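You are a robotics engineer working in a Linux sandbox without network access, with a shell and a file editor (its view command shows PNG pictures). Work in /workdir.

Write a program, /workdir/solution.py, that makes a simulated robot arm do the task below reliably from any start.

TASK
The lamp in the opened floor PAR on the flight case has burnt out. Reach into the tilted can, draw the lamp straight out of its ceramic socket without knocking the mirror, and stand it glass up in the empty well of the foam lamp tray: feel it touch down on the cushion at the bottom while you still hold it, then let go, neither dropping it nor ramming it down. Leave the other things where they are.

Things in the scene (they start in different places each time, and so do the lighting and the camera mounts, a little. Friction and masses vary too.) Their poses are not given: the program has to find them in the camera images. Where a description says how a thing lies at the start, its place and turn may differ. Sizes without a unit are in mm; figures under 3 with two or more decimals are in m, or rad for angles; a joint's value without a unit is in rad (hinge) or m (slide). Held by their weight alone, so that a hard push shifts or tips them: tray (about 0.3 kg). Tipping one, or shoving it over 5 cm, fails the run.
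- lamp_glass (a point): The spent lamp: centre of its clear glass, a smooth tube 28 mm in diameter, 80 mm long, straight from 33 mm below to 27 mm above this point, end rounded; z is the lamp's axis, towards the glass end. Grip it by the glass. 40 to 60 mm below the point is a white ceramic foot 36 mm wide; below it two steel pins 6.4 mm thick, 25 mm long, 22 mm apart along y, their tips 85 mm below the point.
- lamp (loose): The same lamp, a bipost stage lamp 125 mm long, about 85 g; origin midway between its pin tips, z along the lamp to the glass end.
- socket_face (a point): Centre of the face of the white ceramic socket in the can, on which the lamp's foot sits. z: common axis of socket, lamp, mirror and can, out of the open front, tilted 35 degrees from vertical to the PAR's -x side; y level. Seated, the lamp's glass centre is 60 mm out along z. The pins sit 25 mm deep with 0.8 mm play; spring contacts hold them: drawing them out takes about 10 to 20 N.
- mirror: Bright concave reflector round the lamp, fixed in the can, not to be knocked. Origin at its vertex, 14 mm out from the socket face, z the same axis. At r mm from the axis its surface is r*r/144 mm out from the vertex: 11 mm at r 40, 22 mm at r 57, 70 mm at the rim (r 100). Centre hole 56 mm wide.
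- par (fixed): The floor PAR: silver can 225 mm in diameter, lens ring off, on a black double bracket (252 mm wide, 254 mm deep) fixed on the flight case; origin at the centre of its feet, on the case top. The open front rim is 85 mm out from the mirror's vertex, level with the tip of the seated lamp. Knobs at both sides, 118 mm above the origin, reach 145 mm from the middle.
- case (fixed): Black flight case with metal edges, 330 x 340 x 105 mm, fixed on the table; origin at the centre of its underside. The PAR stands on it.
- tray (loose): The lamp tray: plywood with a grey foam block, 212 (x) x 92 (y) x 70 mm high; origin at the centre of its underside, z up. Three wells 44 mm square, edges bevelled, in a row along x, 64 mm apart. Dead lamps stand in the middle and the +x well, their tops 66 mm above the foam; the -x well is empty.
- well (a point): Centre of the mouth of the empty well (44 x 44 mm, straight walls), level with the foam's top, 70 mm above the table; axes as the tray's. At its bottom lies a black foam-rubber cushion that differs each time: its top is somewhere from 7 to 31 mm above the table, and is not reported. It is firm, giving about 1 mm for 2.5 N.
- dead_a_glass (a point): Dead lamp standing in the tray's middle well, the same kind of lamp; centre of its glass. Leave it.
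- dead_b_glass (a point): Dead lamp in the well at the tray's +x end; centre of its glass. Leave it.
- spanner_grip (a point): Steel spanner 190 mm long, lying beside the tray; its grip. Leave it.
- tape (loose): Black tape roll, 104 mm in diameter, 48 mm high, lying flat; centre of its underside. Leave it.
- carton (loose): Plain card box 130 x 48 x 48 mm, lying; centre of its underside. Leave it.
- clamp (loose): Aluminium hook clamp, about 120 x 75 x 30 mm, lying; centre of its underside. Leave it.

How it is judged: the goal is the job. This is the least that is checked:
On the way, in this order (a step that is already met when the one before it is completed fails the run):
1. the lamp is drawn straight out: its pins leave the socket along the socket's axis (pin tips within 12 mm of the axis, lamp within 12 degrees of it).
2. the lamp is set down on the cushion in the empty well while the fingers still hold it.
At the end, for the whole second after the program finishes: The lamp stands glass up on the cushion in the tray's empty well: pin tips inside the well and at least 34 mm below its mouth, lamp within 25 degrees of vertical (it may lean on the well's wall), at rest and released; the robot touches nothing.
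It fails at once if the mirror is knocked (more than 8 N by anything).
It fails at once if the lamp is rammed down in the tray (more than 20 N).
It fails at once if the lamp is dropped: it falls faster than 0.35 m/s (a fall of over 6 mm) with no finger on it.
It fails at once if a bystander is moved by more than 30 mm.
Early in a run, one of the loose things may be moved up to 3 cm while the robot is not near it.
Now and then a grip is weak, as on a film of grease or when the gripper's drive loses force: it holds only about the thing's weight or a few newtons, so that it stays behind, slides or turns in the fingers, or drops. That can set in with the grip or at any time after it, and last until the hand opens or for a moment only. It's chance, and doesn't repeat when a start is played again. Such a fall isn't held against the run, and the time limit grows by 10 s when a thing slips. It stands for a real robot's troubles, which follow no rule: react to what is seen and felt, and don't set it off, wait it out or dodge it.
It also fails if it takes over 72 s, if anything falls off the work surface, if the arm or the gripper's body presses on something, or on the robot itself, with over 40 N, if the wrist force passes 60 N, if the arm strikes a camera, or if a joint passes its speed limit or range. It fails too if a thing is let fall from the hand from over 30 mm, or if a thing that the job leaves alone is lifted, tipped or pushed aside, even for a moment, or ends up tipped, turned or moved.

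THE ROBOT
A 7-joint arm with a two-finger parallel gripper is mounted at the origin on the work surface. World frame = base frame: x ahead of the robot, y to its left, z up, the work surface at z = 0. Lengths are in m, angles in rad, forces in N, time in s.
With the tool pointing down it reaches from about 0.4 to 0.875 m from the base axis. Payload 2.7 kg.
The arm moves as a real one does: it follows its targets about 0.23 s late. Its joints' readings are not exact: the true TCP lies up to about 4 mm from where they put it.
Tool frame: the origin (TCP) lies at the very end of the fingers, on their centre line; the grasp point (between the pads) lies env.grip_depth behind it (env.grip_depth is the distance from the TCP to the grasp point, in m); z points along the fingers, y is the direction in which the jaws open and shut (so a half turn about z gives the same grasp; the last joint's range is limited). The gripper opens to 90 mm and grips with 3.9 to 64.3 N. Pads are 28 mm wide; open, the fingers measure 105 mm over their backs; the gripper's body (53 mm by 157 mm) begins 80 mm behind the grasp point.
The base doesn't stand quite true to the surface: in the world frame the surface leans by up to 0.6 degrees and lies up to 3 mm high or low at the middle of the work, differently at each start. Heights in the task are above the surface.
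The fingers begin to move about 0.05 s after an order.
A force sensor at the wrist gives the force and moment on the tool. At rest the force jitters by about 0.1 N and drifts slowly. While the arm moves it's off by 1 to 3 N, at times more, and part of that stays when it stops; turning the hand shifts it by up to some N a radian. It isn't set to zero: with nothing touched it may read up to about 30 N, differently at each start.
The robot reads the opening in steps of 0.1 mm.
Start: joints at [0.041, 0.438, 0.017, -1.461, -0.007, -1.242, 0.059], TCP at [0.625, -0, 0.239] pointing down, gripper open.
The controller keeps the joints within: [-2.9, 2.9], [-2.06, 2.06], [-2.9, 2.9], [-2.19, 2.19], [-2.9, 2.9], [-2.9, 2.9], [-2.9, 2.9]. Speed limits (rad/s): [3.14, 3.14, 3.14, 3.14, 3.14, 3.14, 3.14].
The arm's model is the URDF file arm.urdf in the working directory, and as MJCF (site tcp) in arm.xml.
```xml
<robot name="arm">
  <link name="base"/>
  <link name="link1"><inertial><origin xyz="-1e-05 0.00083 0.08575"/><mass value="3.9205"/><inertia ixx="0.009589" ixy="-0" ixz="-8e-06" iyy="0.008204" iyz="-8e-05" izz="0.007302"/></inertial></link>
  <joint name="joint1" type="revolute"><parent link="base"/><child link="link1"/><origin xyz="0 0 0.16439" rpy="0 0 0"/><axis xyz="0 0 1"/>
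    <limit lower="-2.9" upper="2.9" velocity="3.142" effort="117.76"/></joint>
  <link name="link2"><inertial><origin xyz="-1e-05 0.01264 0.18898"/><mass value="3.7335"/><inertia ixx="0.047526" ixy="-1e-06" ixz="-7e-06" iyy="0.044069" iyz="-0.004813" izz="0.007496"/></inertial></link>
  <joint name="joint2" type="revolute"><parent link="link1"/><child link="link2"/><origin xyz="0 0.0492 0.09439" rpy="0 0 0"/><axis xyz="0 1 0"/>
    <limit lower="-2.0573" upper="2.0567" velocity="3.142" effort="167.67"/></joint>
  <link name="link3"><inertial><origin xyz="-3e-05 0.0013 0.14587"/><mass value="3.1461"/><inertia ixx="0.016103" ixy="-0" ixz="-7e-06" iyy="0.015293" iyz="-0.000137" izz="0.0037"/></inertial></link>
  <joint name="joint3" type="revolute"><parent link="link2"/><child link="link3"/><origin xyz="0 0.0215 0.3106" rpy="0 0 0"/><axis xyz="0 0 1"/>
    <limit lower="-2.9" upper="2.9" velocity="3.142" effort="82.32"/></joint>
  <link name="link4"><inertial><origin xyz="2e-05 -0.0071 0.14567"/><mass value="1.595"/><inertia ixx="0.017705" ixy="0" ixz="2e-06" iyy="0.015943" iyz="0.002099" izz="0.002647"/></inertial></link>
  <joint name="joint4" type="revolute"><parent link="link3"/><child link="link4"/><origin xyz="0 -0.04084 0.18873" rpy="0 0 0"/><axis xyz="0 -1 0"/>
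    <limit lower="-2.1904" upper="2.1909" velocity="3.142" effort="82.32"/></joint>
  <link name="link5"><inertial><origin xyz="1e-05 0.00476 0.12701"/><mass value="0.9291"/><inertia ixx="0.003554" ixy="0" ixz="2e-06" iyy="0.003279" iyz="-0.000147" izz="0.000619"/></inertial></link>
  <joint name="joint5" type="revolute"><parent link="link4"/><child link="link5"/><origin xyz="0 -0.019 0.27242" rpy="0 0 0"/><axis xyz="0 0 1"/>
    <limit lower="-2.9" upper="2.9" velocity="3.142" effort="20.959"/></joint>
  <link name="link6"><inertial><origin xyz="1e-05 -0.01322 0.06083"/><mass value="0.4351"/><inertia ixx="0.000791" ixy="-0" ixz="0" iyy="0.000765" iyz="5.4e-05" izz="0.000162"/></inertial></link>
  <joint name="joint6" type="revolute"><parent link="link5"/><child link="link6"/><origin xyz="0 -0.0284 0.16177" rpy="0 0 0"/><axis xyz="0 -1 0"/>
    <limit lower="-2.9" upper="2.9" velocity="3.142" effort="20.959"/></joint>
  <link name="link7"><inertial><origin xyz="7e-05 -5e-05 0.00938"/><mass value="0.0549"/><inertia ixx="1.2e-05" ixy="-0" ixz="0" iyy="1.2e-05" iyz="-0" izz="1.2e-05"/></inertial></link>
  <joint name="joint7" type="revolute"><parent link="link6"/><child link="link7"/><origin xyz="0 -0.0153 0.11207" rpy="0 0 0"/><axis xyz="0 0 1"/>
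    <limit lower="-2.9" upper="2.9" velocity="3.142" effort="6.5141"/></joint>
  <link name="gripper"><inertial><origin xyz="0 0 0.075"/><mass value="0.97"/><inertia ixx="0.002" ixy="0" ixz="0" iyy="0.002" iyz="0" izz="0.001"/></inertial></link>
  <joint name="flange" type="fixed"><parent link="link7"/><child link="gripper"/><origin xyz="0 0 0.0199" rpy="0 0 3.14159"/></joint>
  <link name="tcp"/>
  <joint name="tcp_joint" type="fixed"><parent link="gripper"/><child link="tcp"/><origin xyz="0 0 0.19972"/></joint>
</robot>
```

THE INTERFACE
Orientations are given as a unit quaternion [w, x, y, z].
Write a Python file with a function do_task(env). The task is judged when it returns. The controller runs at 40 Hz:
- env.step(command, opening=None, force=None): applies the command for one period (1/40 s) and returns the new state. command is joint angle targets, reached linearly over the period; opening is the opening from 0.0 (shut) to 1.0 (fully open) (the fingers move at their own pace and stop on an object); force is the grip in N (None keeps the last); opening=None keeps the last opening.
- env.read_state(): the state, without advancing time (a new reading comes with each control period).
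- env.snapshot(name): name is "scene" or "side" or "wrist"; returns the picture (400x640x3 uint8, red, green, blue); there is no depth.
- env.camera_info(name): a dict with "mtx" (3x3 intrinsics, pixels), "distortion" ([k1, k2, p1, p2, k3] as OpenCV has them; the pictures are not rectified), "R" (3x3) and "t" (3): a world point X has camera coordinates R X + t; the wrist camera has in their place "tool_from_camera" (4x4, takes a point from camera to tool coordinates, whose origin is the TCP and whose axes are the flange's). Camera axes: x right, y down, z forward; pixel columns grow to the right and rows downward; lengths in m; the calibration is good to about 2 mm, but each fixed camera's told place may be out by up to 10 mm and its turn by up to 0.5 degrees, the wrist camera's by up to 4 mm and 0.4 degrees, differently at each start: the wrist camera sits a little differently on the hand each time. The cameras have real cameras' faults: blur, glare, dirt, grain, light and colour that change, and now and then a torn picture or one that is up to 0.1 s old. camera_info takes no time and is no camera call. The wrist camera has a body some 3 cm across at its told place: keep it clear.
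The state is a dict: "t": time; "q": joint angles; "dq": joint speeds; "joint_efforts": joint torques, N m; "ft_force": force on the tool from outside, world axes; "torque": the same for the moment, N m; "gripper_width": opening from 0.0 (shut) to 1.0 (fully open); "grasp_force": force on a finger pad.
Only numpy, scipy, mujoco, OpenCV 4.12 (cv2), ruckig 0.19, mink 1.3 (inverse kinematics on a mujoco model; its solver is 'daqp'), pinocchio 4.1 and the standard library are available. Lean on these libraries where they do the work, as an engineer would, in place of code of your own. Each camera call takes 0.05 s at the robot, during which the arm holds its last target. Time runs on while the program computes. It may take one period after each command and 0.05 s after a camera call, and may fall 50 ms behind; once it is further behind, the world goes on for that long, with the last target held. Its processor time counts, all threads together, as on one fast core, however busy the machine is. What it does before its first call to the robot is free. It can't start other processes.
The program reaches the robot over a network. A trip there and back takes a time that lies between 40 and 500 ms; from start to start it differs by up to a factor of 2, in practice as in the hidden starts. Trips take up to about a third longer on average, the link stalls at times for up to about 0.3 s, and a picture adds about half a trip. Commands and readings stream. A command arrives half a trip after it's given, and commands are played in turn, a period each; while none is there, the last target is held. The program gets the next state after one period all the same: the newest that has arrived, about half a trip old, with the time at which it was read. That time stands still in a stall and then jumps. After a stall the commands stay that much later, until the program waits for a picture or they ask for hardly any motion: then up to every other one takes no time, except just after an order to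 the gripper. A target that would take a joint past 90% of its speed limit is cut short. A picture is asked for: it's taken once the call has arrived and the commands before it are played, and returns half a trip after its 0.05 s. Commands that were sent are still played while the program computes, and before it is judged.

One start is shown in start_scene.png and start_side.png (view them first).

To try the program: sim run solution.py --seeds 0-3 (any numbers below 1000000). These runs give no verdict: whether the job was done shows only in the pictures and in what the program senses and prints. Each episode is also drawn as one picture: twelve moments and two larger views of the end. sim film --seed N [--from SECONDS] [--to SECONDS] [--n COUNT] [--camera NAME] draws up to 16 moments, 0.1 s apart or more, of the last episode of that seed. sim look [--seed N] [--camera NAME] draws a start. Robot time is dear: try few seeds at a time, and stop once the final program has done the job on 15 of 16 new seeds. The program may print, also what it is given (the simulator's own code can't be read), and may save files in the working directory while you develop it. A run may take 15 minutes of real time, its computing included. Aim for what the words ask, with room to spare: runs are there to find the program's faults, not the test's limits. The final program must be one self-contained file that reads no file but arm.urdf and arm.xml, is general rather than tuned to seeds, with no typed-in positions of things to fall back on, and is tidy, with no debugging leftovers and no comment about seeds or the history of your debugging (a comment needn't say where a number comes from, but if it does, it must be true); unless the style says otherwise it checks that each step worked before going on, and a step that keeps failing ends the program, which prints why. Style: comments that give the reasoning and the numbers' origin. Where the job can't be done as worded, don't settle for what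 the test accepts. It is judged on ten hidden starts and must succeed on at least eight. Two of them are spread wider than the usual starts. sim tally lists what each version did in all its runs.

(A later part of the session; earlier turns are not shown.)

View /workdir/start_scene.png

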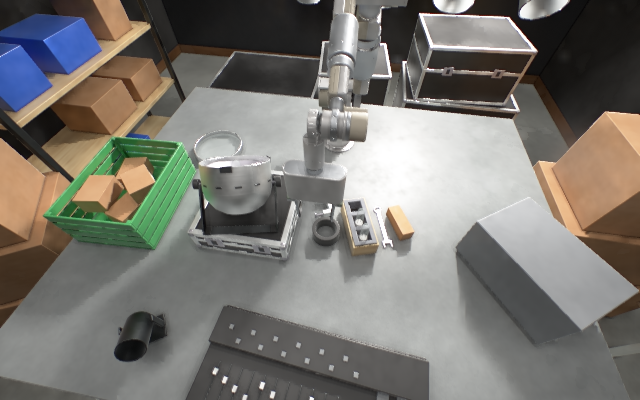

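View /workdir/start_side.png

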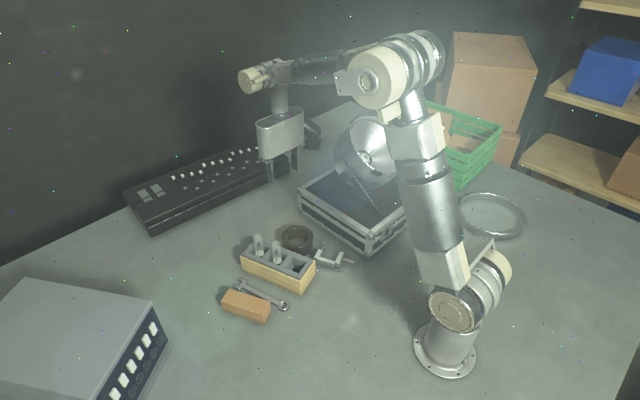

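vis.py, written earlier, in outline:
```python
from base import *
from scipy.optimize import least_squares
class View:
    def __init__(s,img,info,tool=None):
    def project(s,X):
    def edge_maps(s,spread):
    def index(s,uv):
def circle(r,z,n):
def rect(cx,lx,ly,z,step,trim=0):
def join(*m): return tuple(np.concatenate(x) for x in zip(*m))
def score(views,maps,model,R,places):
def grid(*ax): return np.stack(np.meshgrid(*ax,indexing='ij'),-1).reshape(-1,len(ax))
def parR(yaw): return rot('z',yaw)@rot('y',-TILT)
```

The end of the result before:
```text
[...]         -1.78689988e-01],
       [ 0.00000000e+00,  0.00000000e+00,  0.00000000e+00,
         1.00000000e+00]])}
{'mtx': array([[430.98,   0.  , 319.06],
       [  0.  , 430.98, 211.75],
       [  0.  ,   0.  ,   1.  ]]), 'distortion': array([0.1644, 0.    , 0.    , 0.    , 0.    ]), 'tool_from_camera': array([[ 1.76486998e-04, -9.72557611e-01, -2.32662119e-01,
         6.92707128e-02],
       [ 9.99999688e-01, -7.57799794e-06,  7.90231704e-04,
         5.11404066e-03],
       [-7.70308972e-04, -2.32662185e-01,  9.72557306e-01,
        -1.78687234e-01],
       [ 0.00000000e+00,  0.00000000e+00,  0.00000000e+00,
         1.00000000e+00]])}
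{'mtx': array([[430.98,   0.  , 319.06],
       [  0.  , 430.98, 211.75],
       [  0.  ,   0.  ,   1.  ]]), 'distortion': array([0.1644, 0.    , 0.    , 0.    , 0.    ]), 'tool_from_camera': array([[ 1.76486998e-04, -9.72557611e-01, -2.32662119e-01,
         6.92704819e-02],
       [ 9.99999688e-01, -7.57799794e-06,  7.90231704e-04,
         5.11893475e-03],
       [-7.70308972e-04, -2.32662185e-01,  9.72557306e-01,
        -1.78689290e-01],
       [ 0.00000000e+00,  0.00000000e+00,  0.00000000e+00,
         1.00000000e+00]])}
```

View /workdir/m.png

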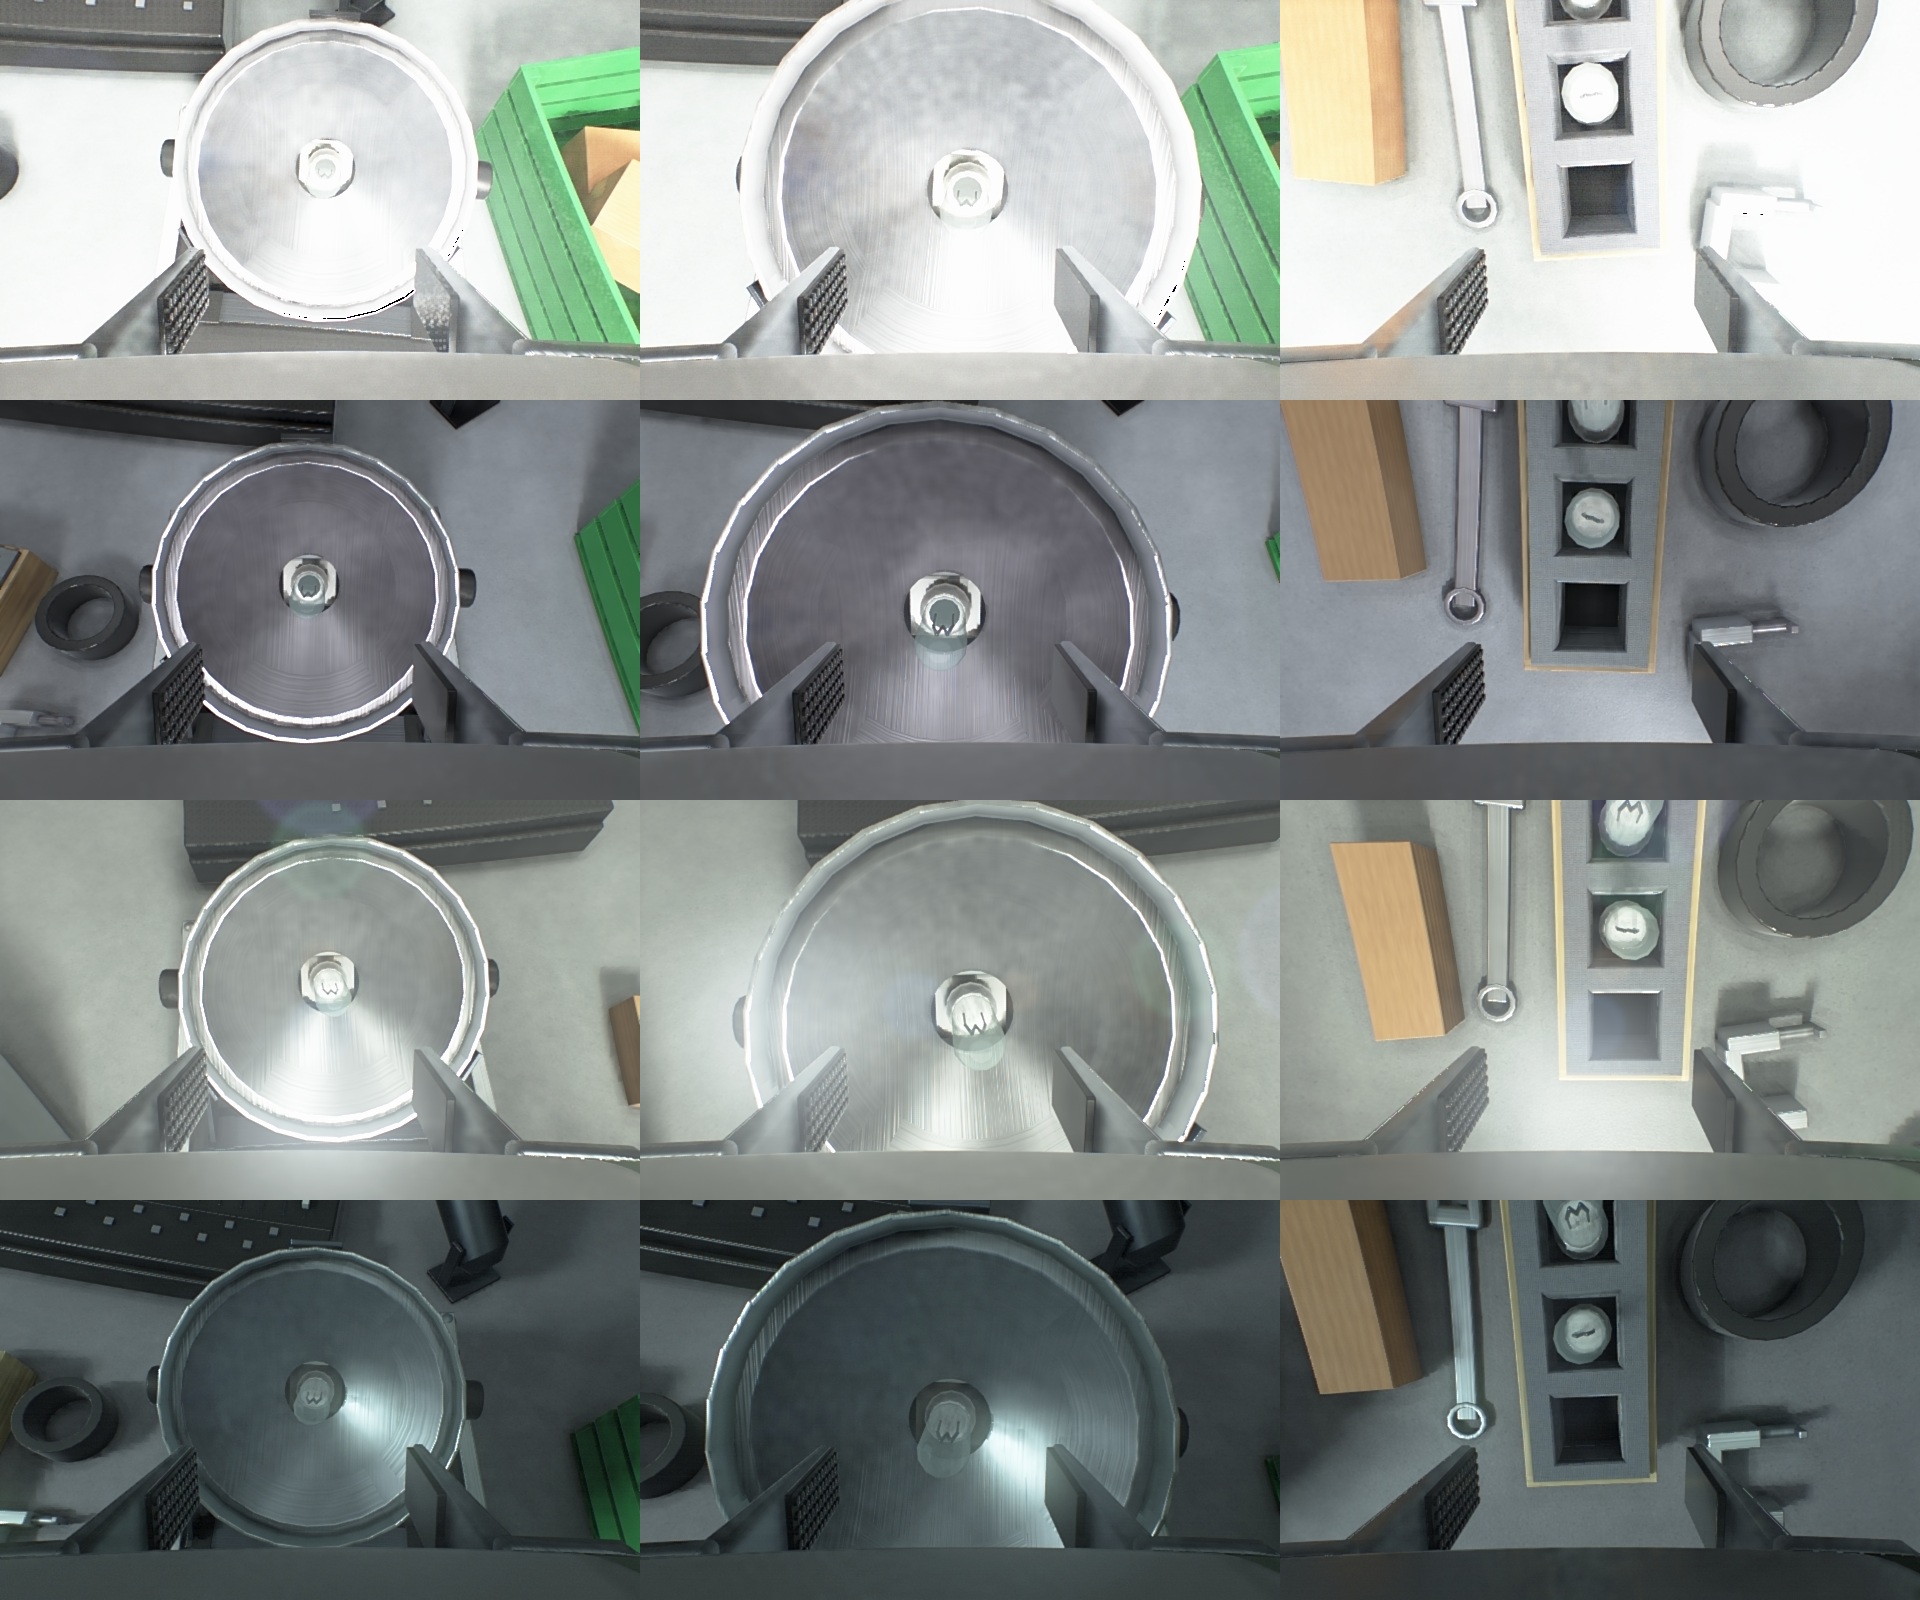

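```bash
cd /workdir; cat > t2.py <<'E'
from vis import *
import pickle,glob
rows=[]
for f in sorted(glob.glob('data/c_*')):
    d=pickle.load(open(f,'rb'))[0]; r=[]
    for i,(a,b) in ((6,(130,250)),(6,(380,500)),(4,(230,400)),(5,(260,370))):
        v=View(d[i][1],d[i][2],np.eye(4)); w=d[i][4]*.045
        X=np.array([[x,s*w,z] for s in (-1,1) for x in (-.014,0,.014) for z in (0,-.0115,-.023)])
        r.append(draw(v,X,k=3)[225*3:365*3,a*3:b*3])
    rows.append(np.hstack(r))
cv2.imwrite('m.png',np.vstack(rows))
E
python3 t2.py
```

View /workdir/m.png

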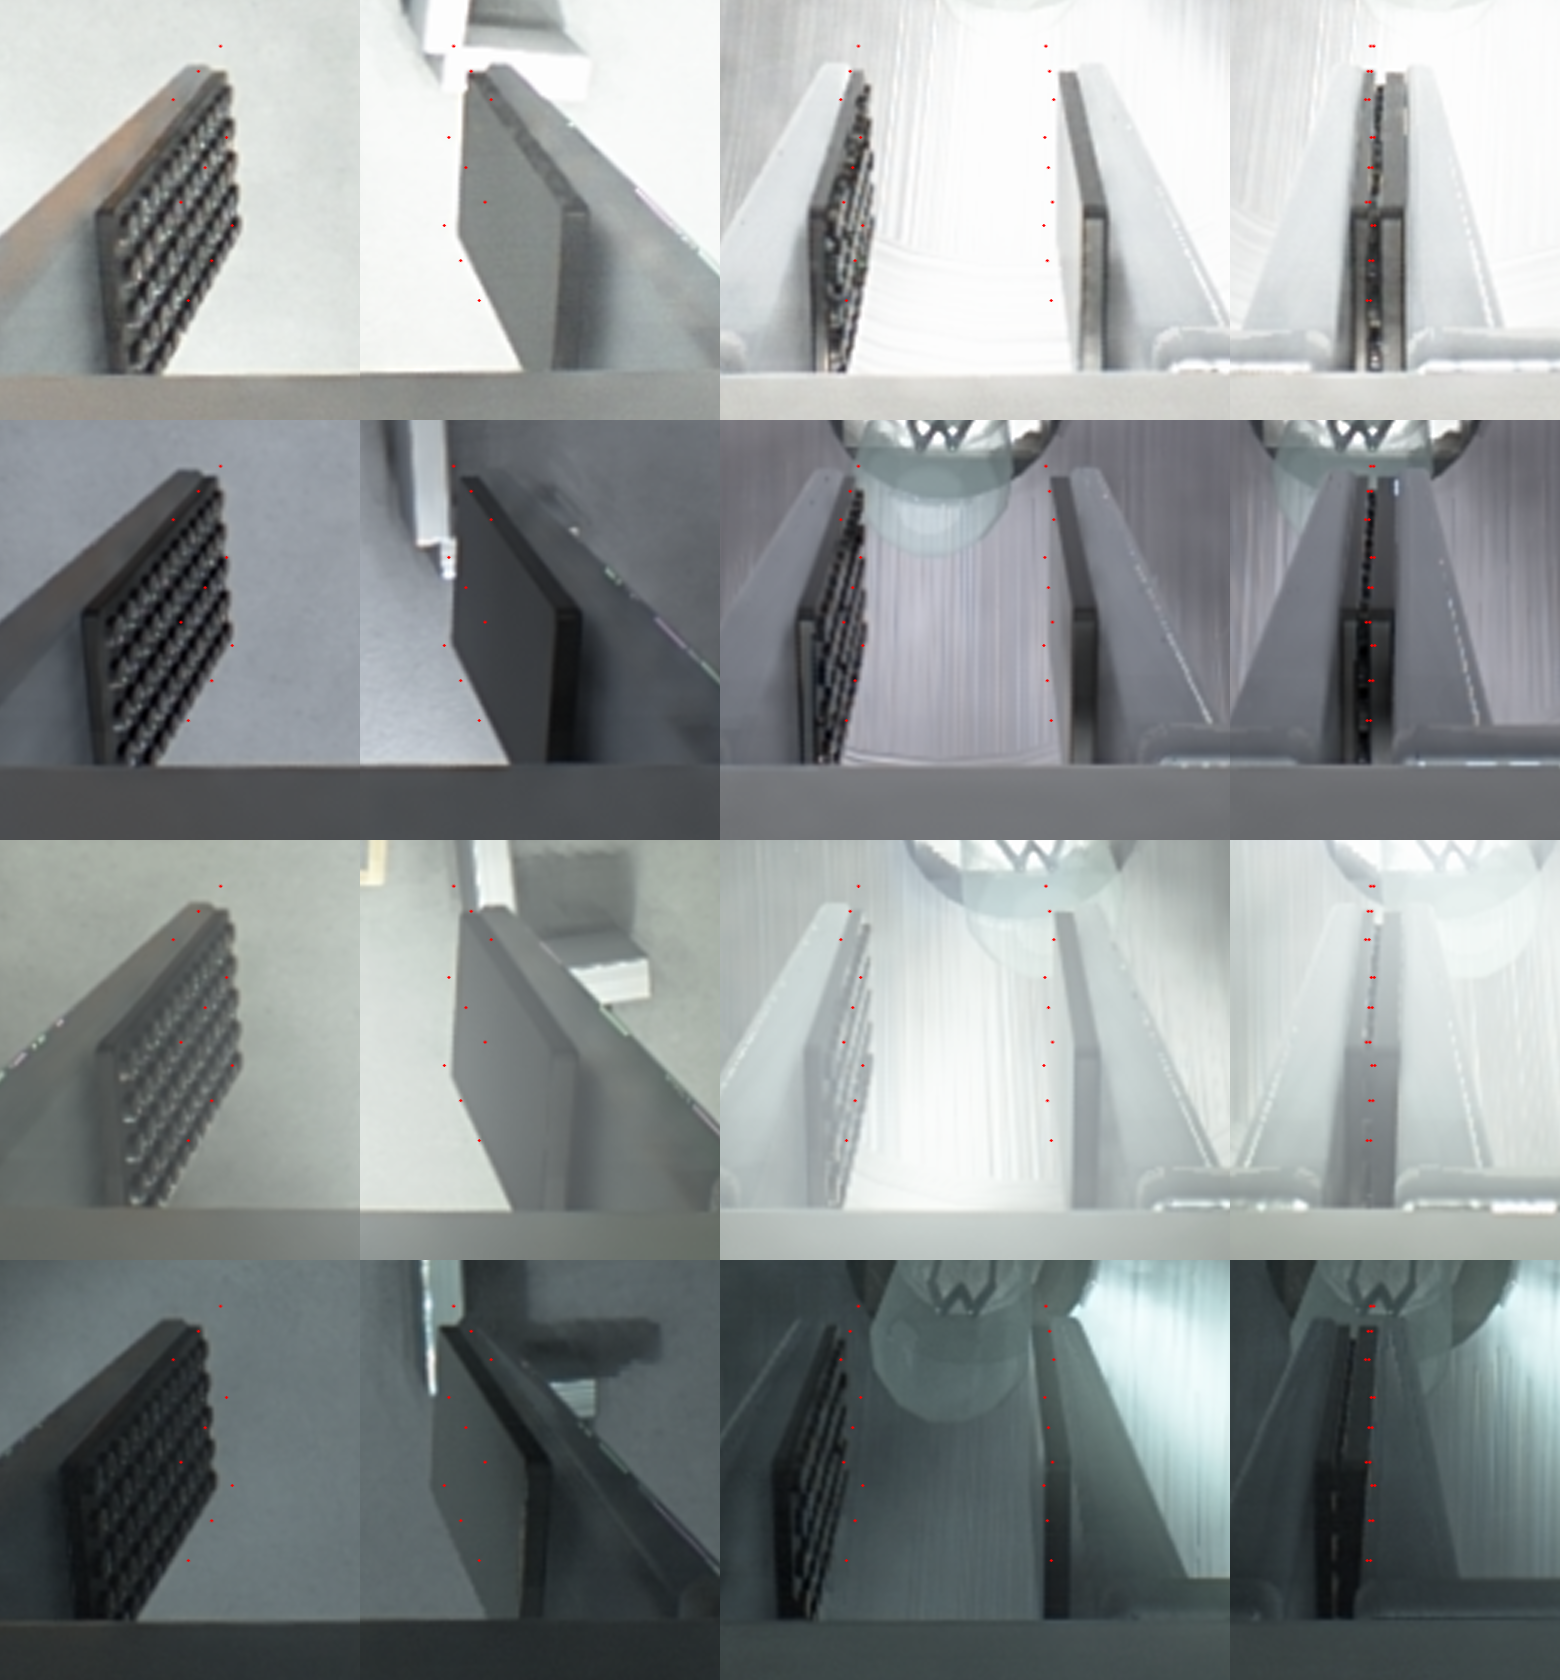

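```bash
cd /workdir; cat >> vis.py <<'E'
def find_edges(v,X,D,reach):
    uv=v.project(X); t=v.project(X+.001*D)-uv; t/=np.linalg.norm(t,axis=1,keepdims=True); n=t[:,::-1]*[-1,1]
    s=np.arange(-reach-1,reach+1.1,.5)
    prof=0
    for a in (-2,0,2):
        p=((uv+a*t)[:,None]+s[:,None]*n[:,None]).astype(np.float32)
        prof=prof+cv2.remap(v.smooth,p,None,cv2.INTER_LINEAR)/3
    g=np.linalg.norm(prof[:,2:]-prof[:,:-2],axis=2); s=s[1:-1]
    l,c,r=g[:,:-2],g[:,1:-1],g[:,2:]; s=s[1:-1]
    w=np.where((c>l)&(c>=r)&(c>2.5),np.sqrt(c),0)*np.exp(-(s/reach)**2*1.5)
    k=w.argmax(1);i=np.arange(len(k))
    off=s[k]+.25*(l[i,k]-r[i,k])/np.minimum(l[i,k]-2*c[i,k]+r[i,k],-1e-6)
    seen=v.valid[v.index(uv)]
    return uv+off[:,None]*n,n,(w[i,k]>0)&seen,seen
def fit(views,place,x0,sig,reaches):
    x0=np.array(x0,float);x=x0.copy();sig=np.array(sig)
    for reach in reaches:
        F=[find_edges(v,*place(x),reach) for v in views]
        def res(x):
            X=place(x)[0]
            return np.concatenate([((v.project(X)-e)*n).sum(1)[ok] for v,(e,n,ok,_) in zip(views,F)])
        for _ in range(2):
            w=1/np.sqrt(1+(res(x)/(reach/3))**2)
            x=least_squares(lambda x:np.r_[w*res(x)/2,(x-x0)/sig],x,x_scale=sig,method='lm',max_nfev=4*(len(x)+1)).x
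    return x,(abs(res(x))<1.2).sum()/max(1,sum(f[3].sum() for f in F))
def hide(v):
    m=v.valid.astype(np.uint8)
    cv2.fillPoly(m,[np.array([[0,330],[70,330],[178,236],[216,236],[216,310],[195,335],[415,335],[398,310],[398,236],[436,236],[530,330],[640,330],[640,400],[0,400]])],0)
    v.valid=m>0; return v
E
cat > t3.py <<'E'
from vis import *
import pickle,glob
np.set_printoptions(precision=4,suppress=True,linewidth=160)
rows=[];rows2=[]
for f in sorted(glob.glob('data/c_*')):
    d,p,y,pt,yt=pickle.load(open(f,'rb'))
    V=[hide(View(*d[i][1:4])) for i in (2,3)]
    def place(x):
        P,D=join(circle(x[5],0,96),circle(x[6],x[8],96),circle(x[7],x[9],48)); R=rot('z',x[3])@rot('y',-x[4])
        return x[:3]+P@R.T,D@R.T
    x0=np.r_[p,y,TILT,.1125,.1,.028,-.015,-.0796]
    dd=np.arange(-.021,.022,.003);pl=p+grid(dd,dd,dd[3:-3]);M=[V[0].edge_maps(2)]
    ys=y+np.radians(np.arange(-8,9,2)); mod=join(circle(.112,0,32),circle(.1,-.015,32),circle(.028,-.08,20))
    S=np.array([score(V[:1],M,mod,parR(a),pl) for a in ys]); i,j=np.unravel_index(S.argmax(),S.shape); x0[:3]=pl[j];x0[3]=ys[i]
    x,q=fit(V,place,x0,[.02]*3+[.1,.03]+[.002]*3+[.002]*2,(6,5,4,3,3)); print(x,q,np.degrees(x[3:5]))
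    for v in V:
        x1,q=fit([v],place,x,[.02]*3+[.1,.03]+[1e-6]*5,(4,3,3)); print('   ',(x1-x)[:5],q)
    R=rot('z',x[3])@rot('y',-x[4]); r=[]
    for z,r0 in ((0,.1),(-.015,.09),(-.0796,.015)):
      for v in V:
        a,rr=np.meshgrid(np.linspace(0,2*np.pi,400),r0+np.arange(100)*.0002)
        X=x[:3]+np.stack([rr*np.cos(a),rr*np.sin(a),0*a+z],-1)@R.T
        im=cv2.remap(v.img[...,::-1],v.project(X).astype(np.float32),None,cv2.INTER_CUBIC); im[::25,::8]=(0,0,255); r.append(im)
    rows.append(np.vstack(r))
    rows2.append(np.vstack([cv2.resize(View(*d[7][1:4]).img[:290,210:410,::-1],None,fx=2,fy=2,interpolation=cv2.INTER_CUBIC)]))
cv2.imwrite('m.png',np.vstack([np.hstack(rows),np.hstack(rows2)]))
E
python3 t3.py
```

View /workdir/m.png

```text
[ 0.5346 -0.3496  0.2803 -0.1478  0.617   0.1136  0.0998  0.0283 -0.0154 -0.0801] 0.8763440860215054 [-8.4672 35.3507]
    [-0.0002 -0.0001  0.0001  0.0092 -0.0014] 0.8590909090909091
    [ 0.0005 -0.0002 -0.      0.0006 -0.0052] 0.9407894736842105
[ 0.4905 -0.2056  0.2766  0.0082  0.6098  0.1126  0.0999  0.0285 -0.012  -0.0799] 0.8535911602209945 [ 0.4685 34.9385]
    [ 0.0001  0.0002 -0.0002 -0.0153 -0.0027] 0.8910891089108911
    [ 0.0003  0.0002 -0.0001 -0.0017 -0.0015] 0.825
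[ 0.5769  0.2133  0.2803 -0.106   0.6108  0.1139  0.101   0.0282 -0.0161 -0.0801] 0.8440111420612814 [-6.0759 34.9934]
    [-0.0008  0.0004  0.0003 -0.0112  0.0185] 0.9420289855072463
    [-0.0007  0.001  -0.001  -0.0209  0.0105] 0.8431372549019608
[ 0.6045 -0.2489  0.2767  0.0556  0.6066  0.1138  0.1014  0.0283 -0.0134 -0.0807] 0.7037037037037037 [ 3.185  34.7554]
    [-0.0001  0.0003  0.0001 -0.0333 -0.0042] 0.9326424870466321
    [ 0.0014  0.0014 -0.0003 -0.0167 -0.0088] 0.810126582278481
```

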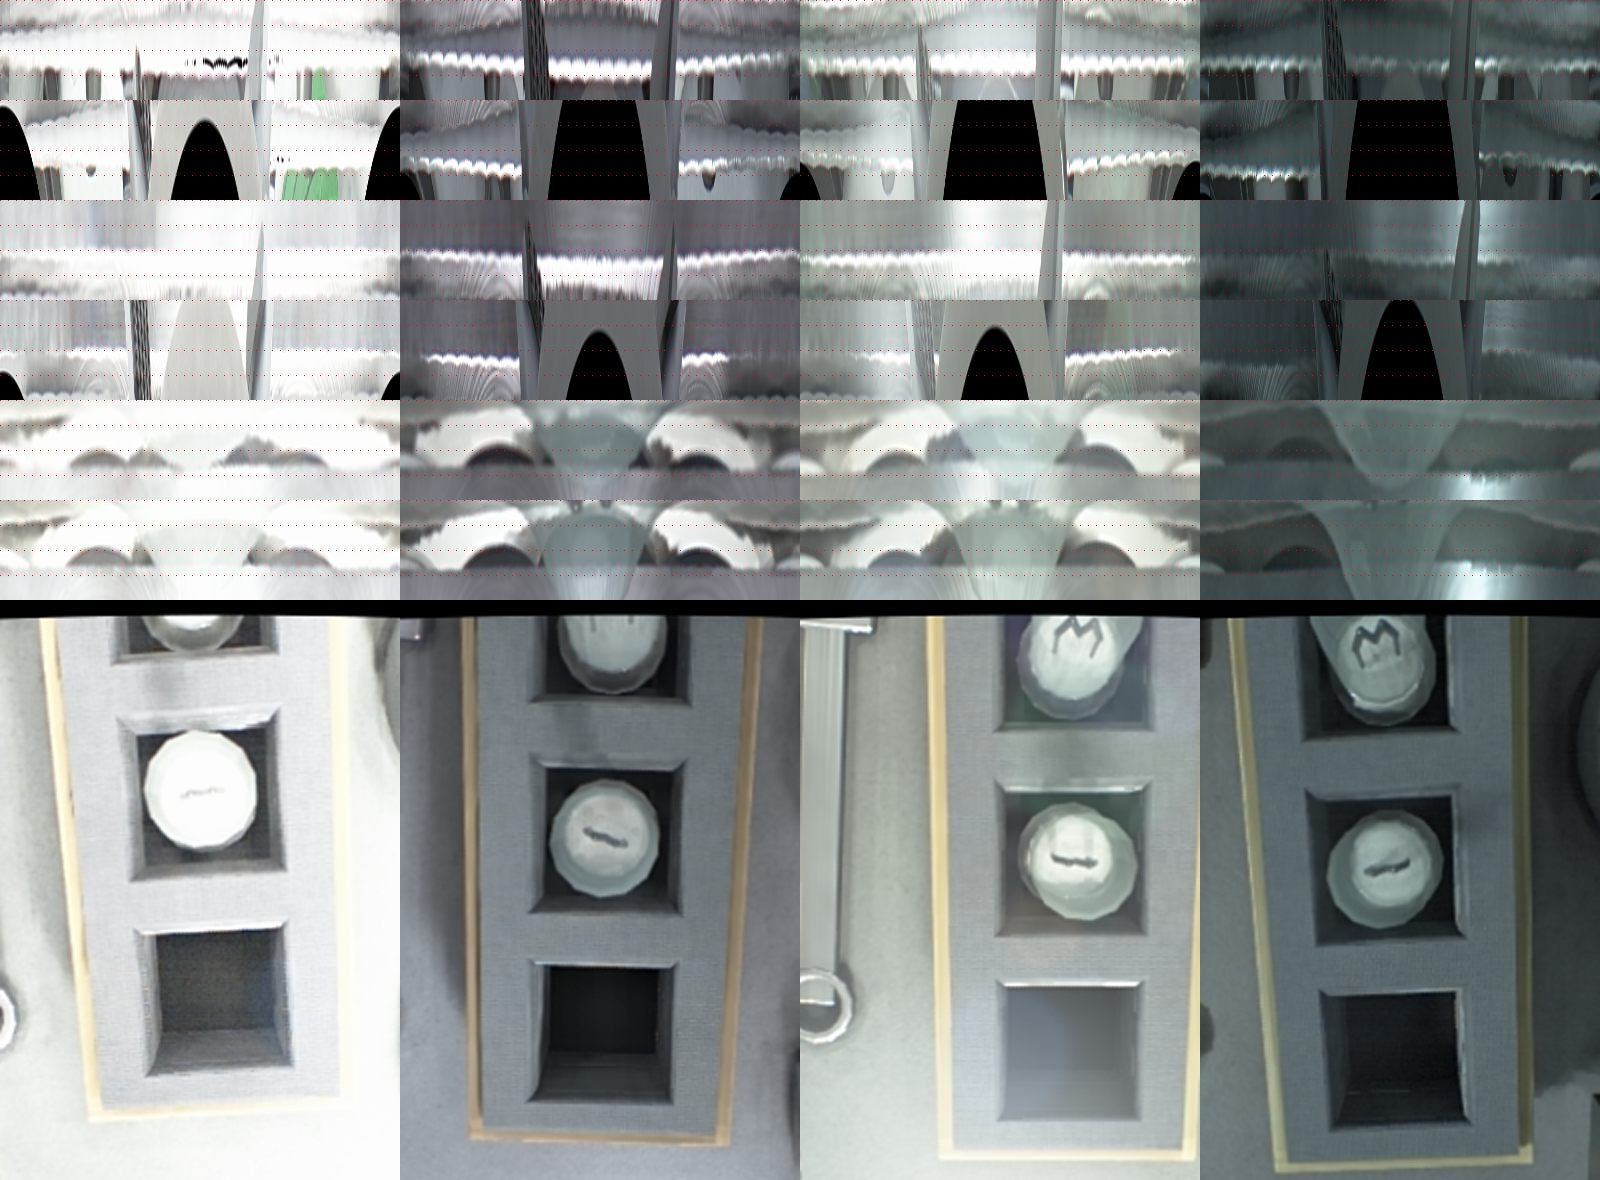

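```bash
cd /workdir; cat > t4.py <<'E'
from vis import *
import pickle,glob
np.set_printoptions(precision=1,suppress=True,linewidth=160)
rows=[];rows2=[]
def seg(a,b,n):
    a=np.array(a);b=np.array(b);u=(np.arange(n)+.5)/n
    return a+u[:,None]*(b-a),np.tile((b-a)/np.linalg.norm(b-a),(n,1))
for f in sorted(glob.glob('data/c_*')):
    d,p,y,pt,yt=pickle.load(open(f,'rb'))
    V=[hide(View(*d[i][1:4])) for i in (6,7)]
    U=rect(0,1,1,0,.05,.03);U2=rect(0,1,1,0,.1,.1)
    def place(x):
        P,D=join((U[0]*[x[4],x[5],1],U[1]),(U[0]*[.212,.092,1]+[0,0,x[7]],U[1]),*[(U2[0]*x[6]+[c,0,0],U2[1]) for c in (-.064,0,.064)]); R=rot('z',x[3])
        return x[:3]+P@R.T,D@R.T
    x0=np.r_[pt,yt,.204,.084,.049,0]
    dd=np.arange(-.021,.022,.0015);pl=pt+grid(dd,dd,[0]);M=[V[0].edge_maps(1.5)]
    ys=yt+np.radians(np.arange(-8,9,1)); mod=place(np.r_[0,0,0,0,x0[4:]])
    S=np.array([score(V[:1],M,mod,rot('z',a),pl) for a in ys]); i,j=np.unravel_index(S.argmax(),S.shape); x0[:3]=pl[j];x0[3]=ys[i]
    x,q=fit(V,place,x0,[.02]*3+[.1]+[.004]*4,(5,4,3,3)); print(x*1e3,q)
    rows.append(draw(V[1],place(x)[0],k=2)[:580,420:820])
    # fingers: median of normalised gradient over views
    Vs=[View(d[i][1],d[i][2],np.eye(4)) for i in (2,3,6,7)]+[View(o[1],o[2],np.eye(4)) for o in pickle.load(open(f.replace('c_','s_'),'rb'))[2:]]
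    G=0
    for v in Vs:
        g=cv2.resize(np.log(v.smooth.mean(2)+20),None,fx=4,fy=4,interpolation=cv2.INTER_CUBIC)
        m=np.hypot(cv2.Sobel(g,-1,1,0),cv2.Sobel(g,-1,0,1)); G=G+m/(m+.1)
    rows2.append((G/7*330).clip(0,255).astype(np.uint8)[230*4:360*4,80*4:540*4])
cv2.imwrite('m.png',np.hstack(rows));cv2.imwrite('m2.png',np.vstack(rows2[:3]))
E
python3 t4.py
```

View /workdir/m.png

View /workdir/m2.png

```text
[670.6 221.4  73.2  54.4 204.3  80.6  47.7  -4.6] 0.8711484593837535
[ 560.2  220.6   71.9 -239.8  203.1   83.    47.1   -8.9] 0.8571428571428571
[ 510.6 -343.5   66.5 -319.5  205.4   89.1   47.1   -7.6] 0.7700258397932817
[635.9 206.3  68.4 -63.7 208.   80.6  47.8  -5. ] 0.8333333333333334
```

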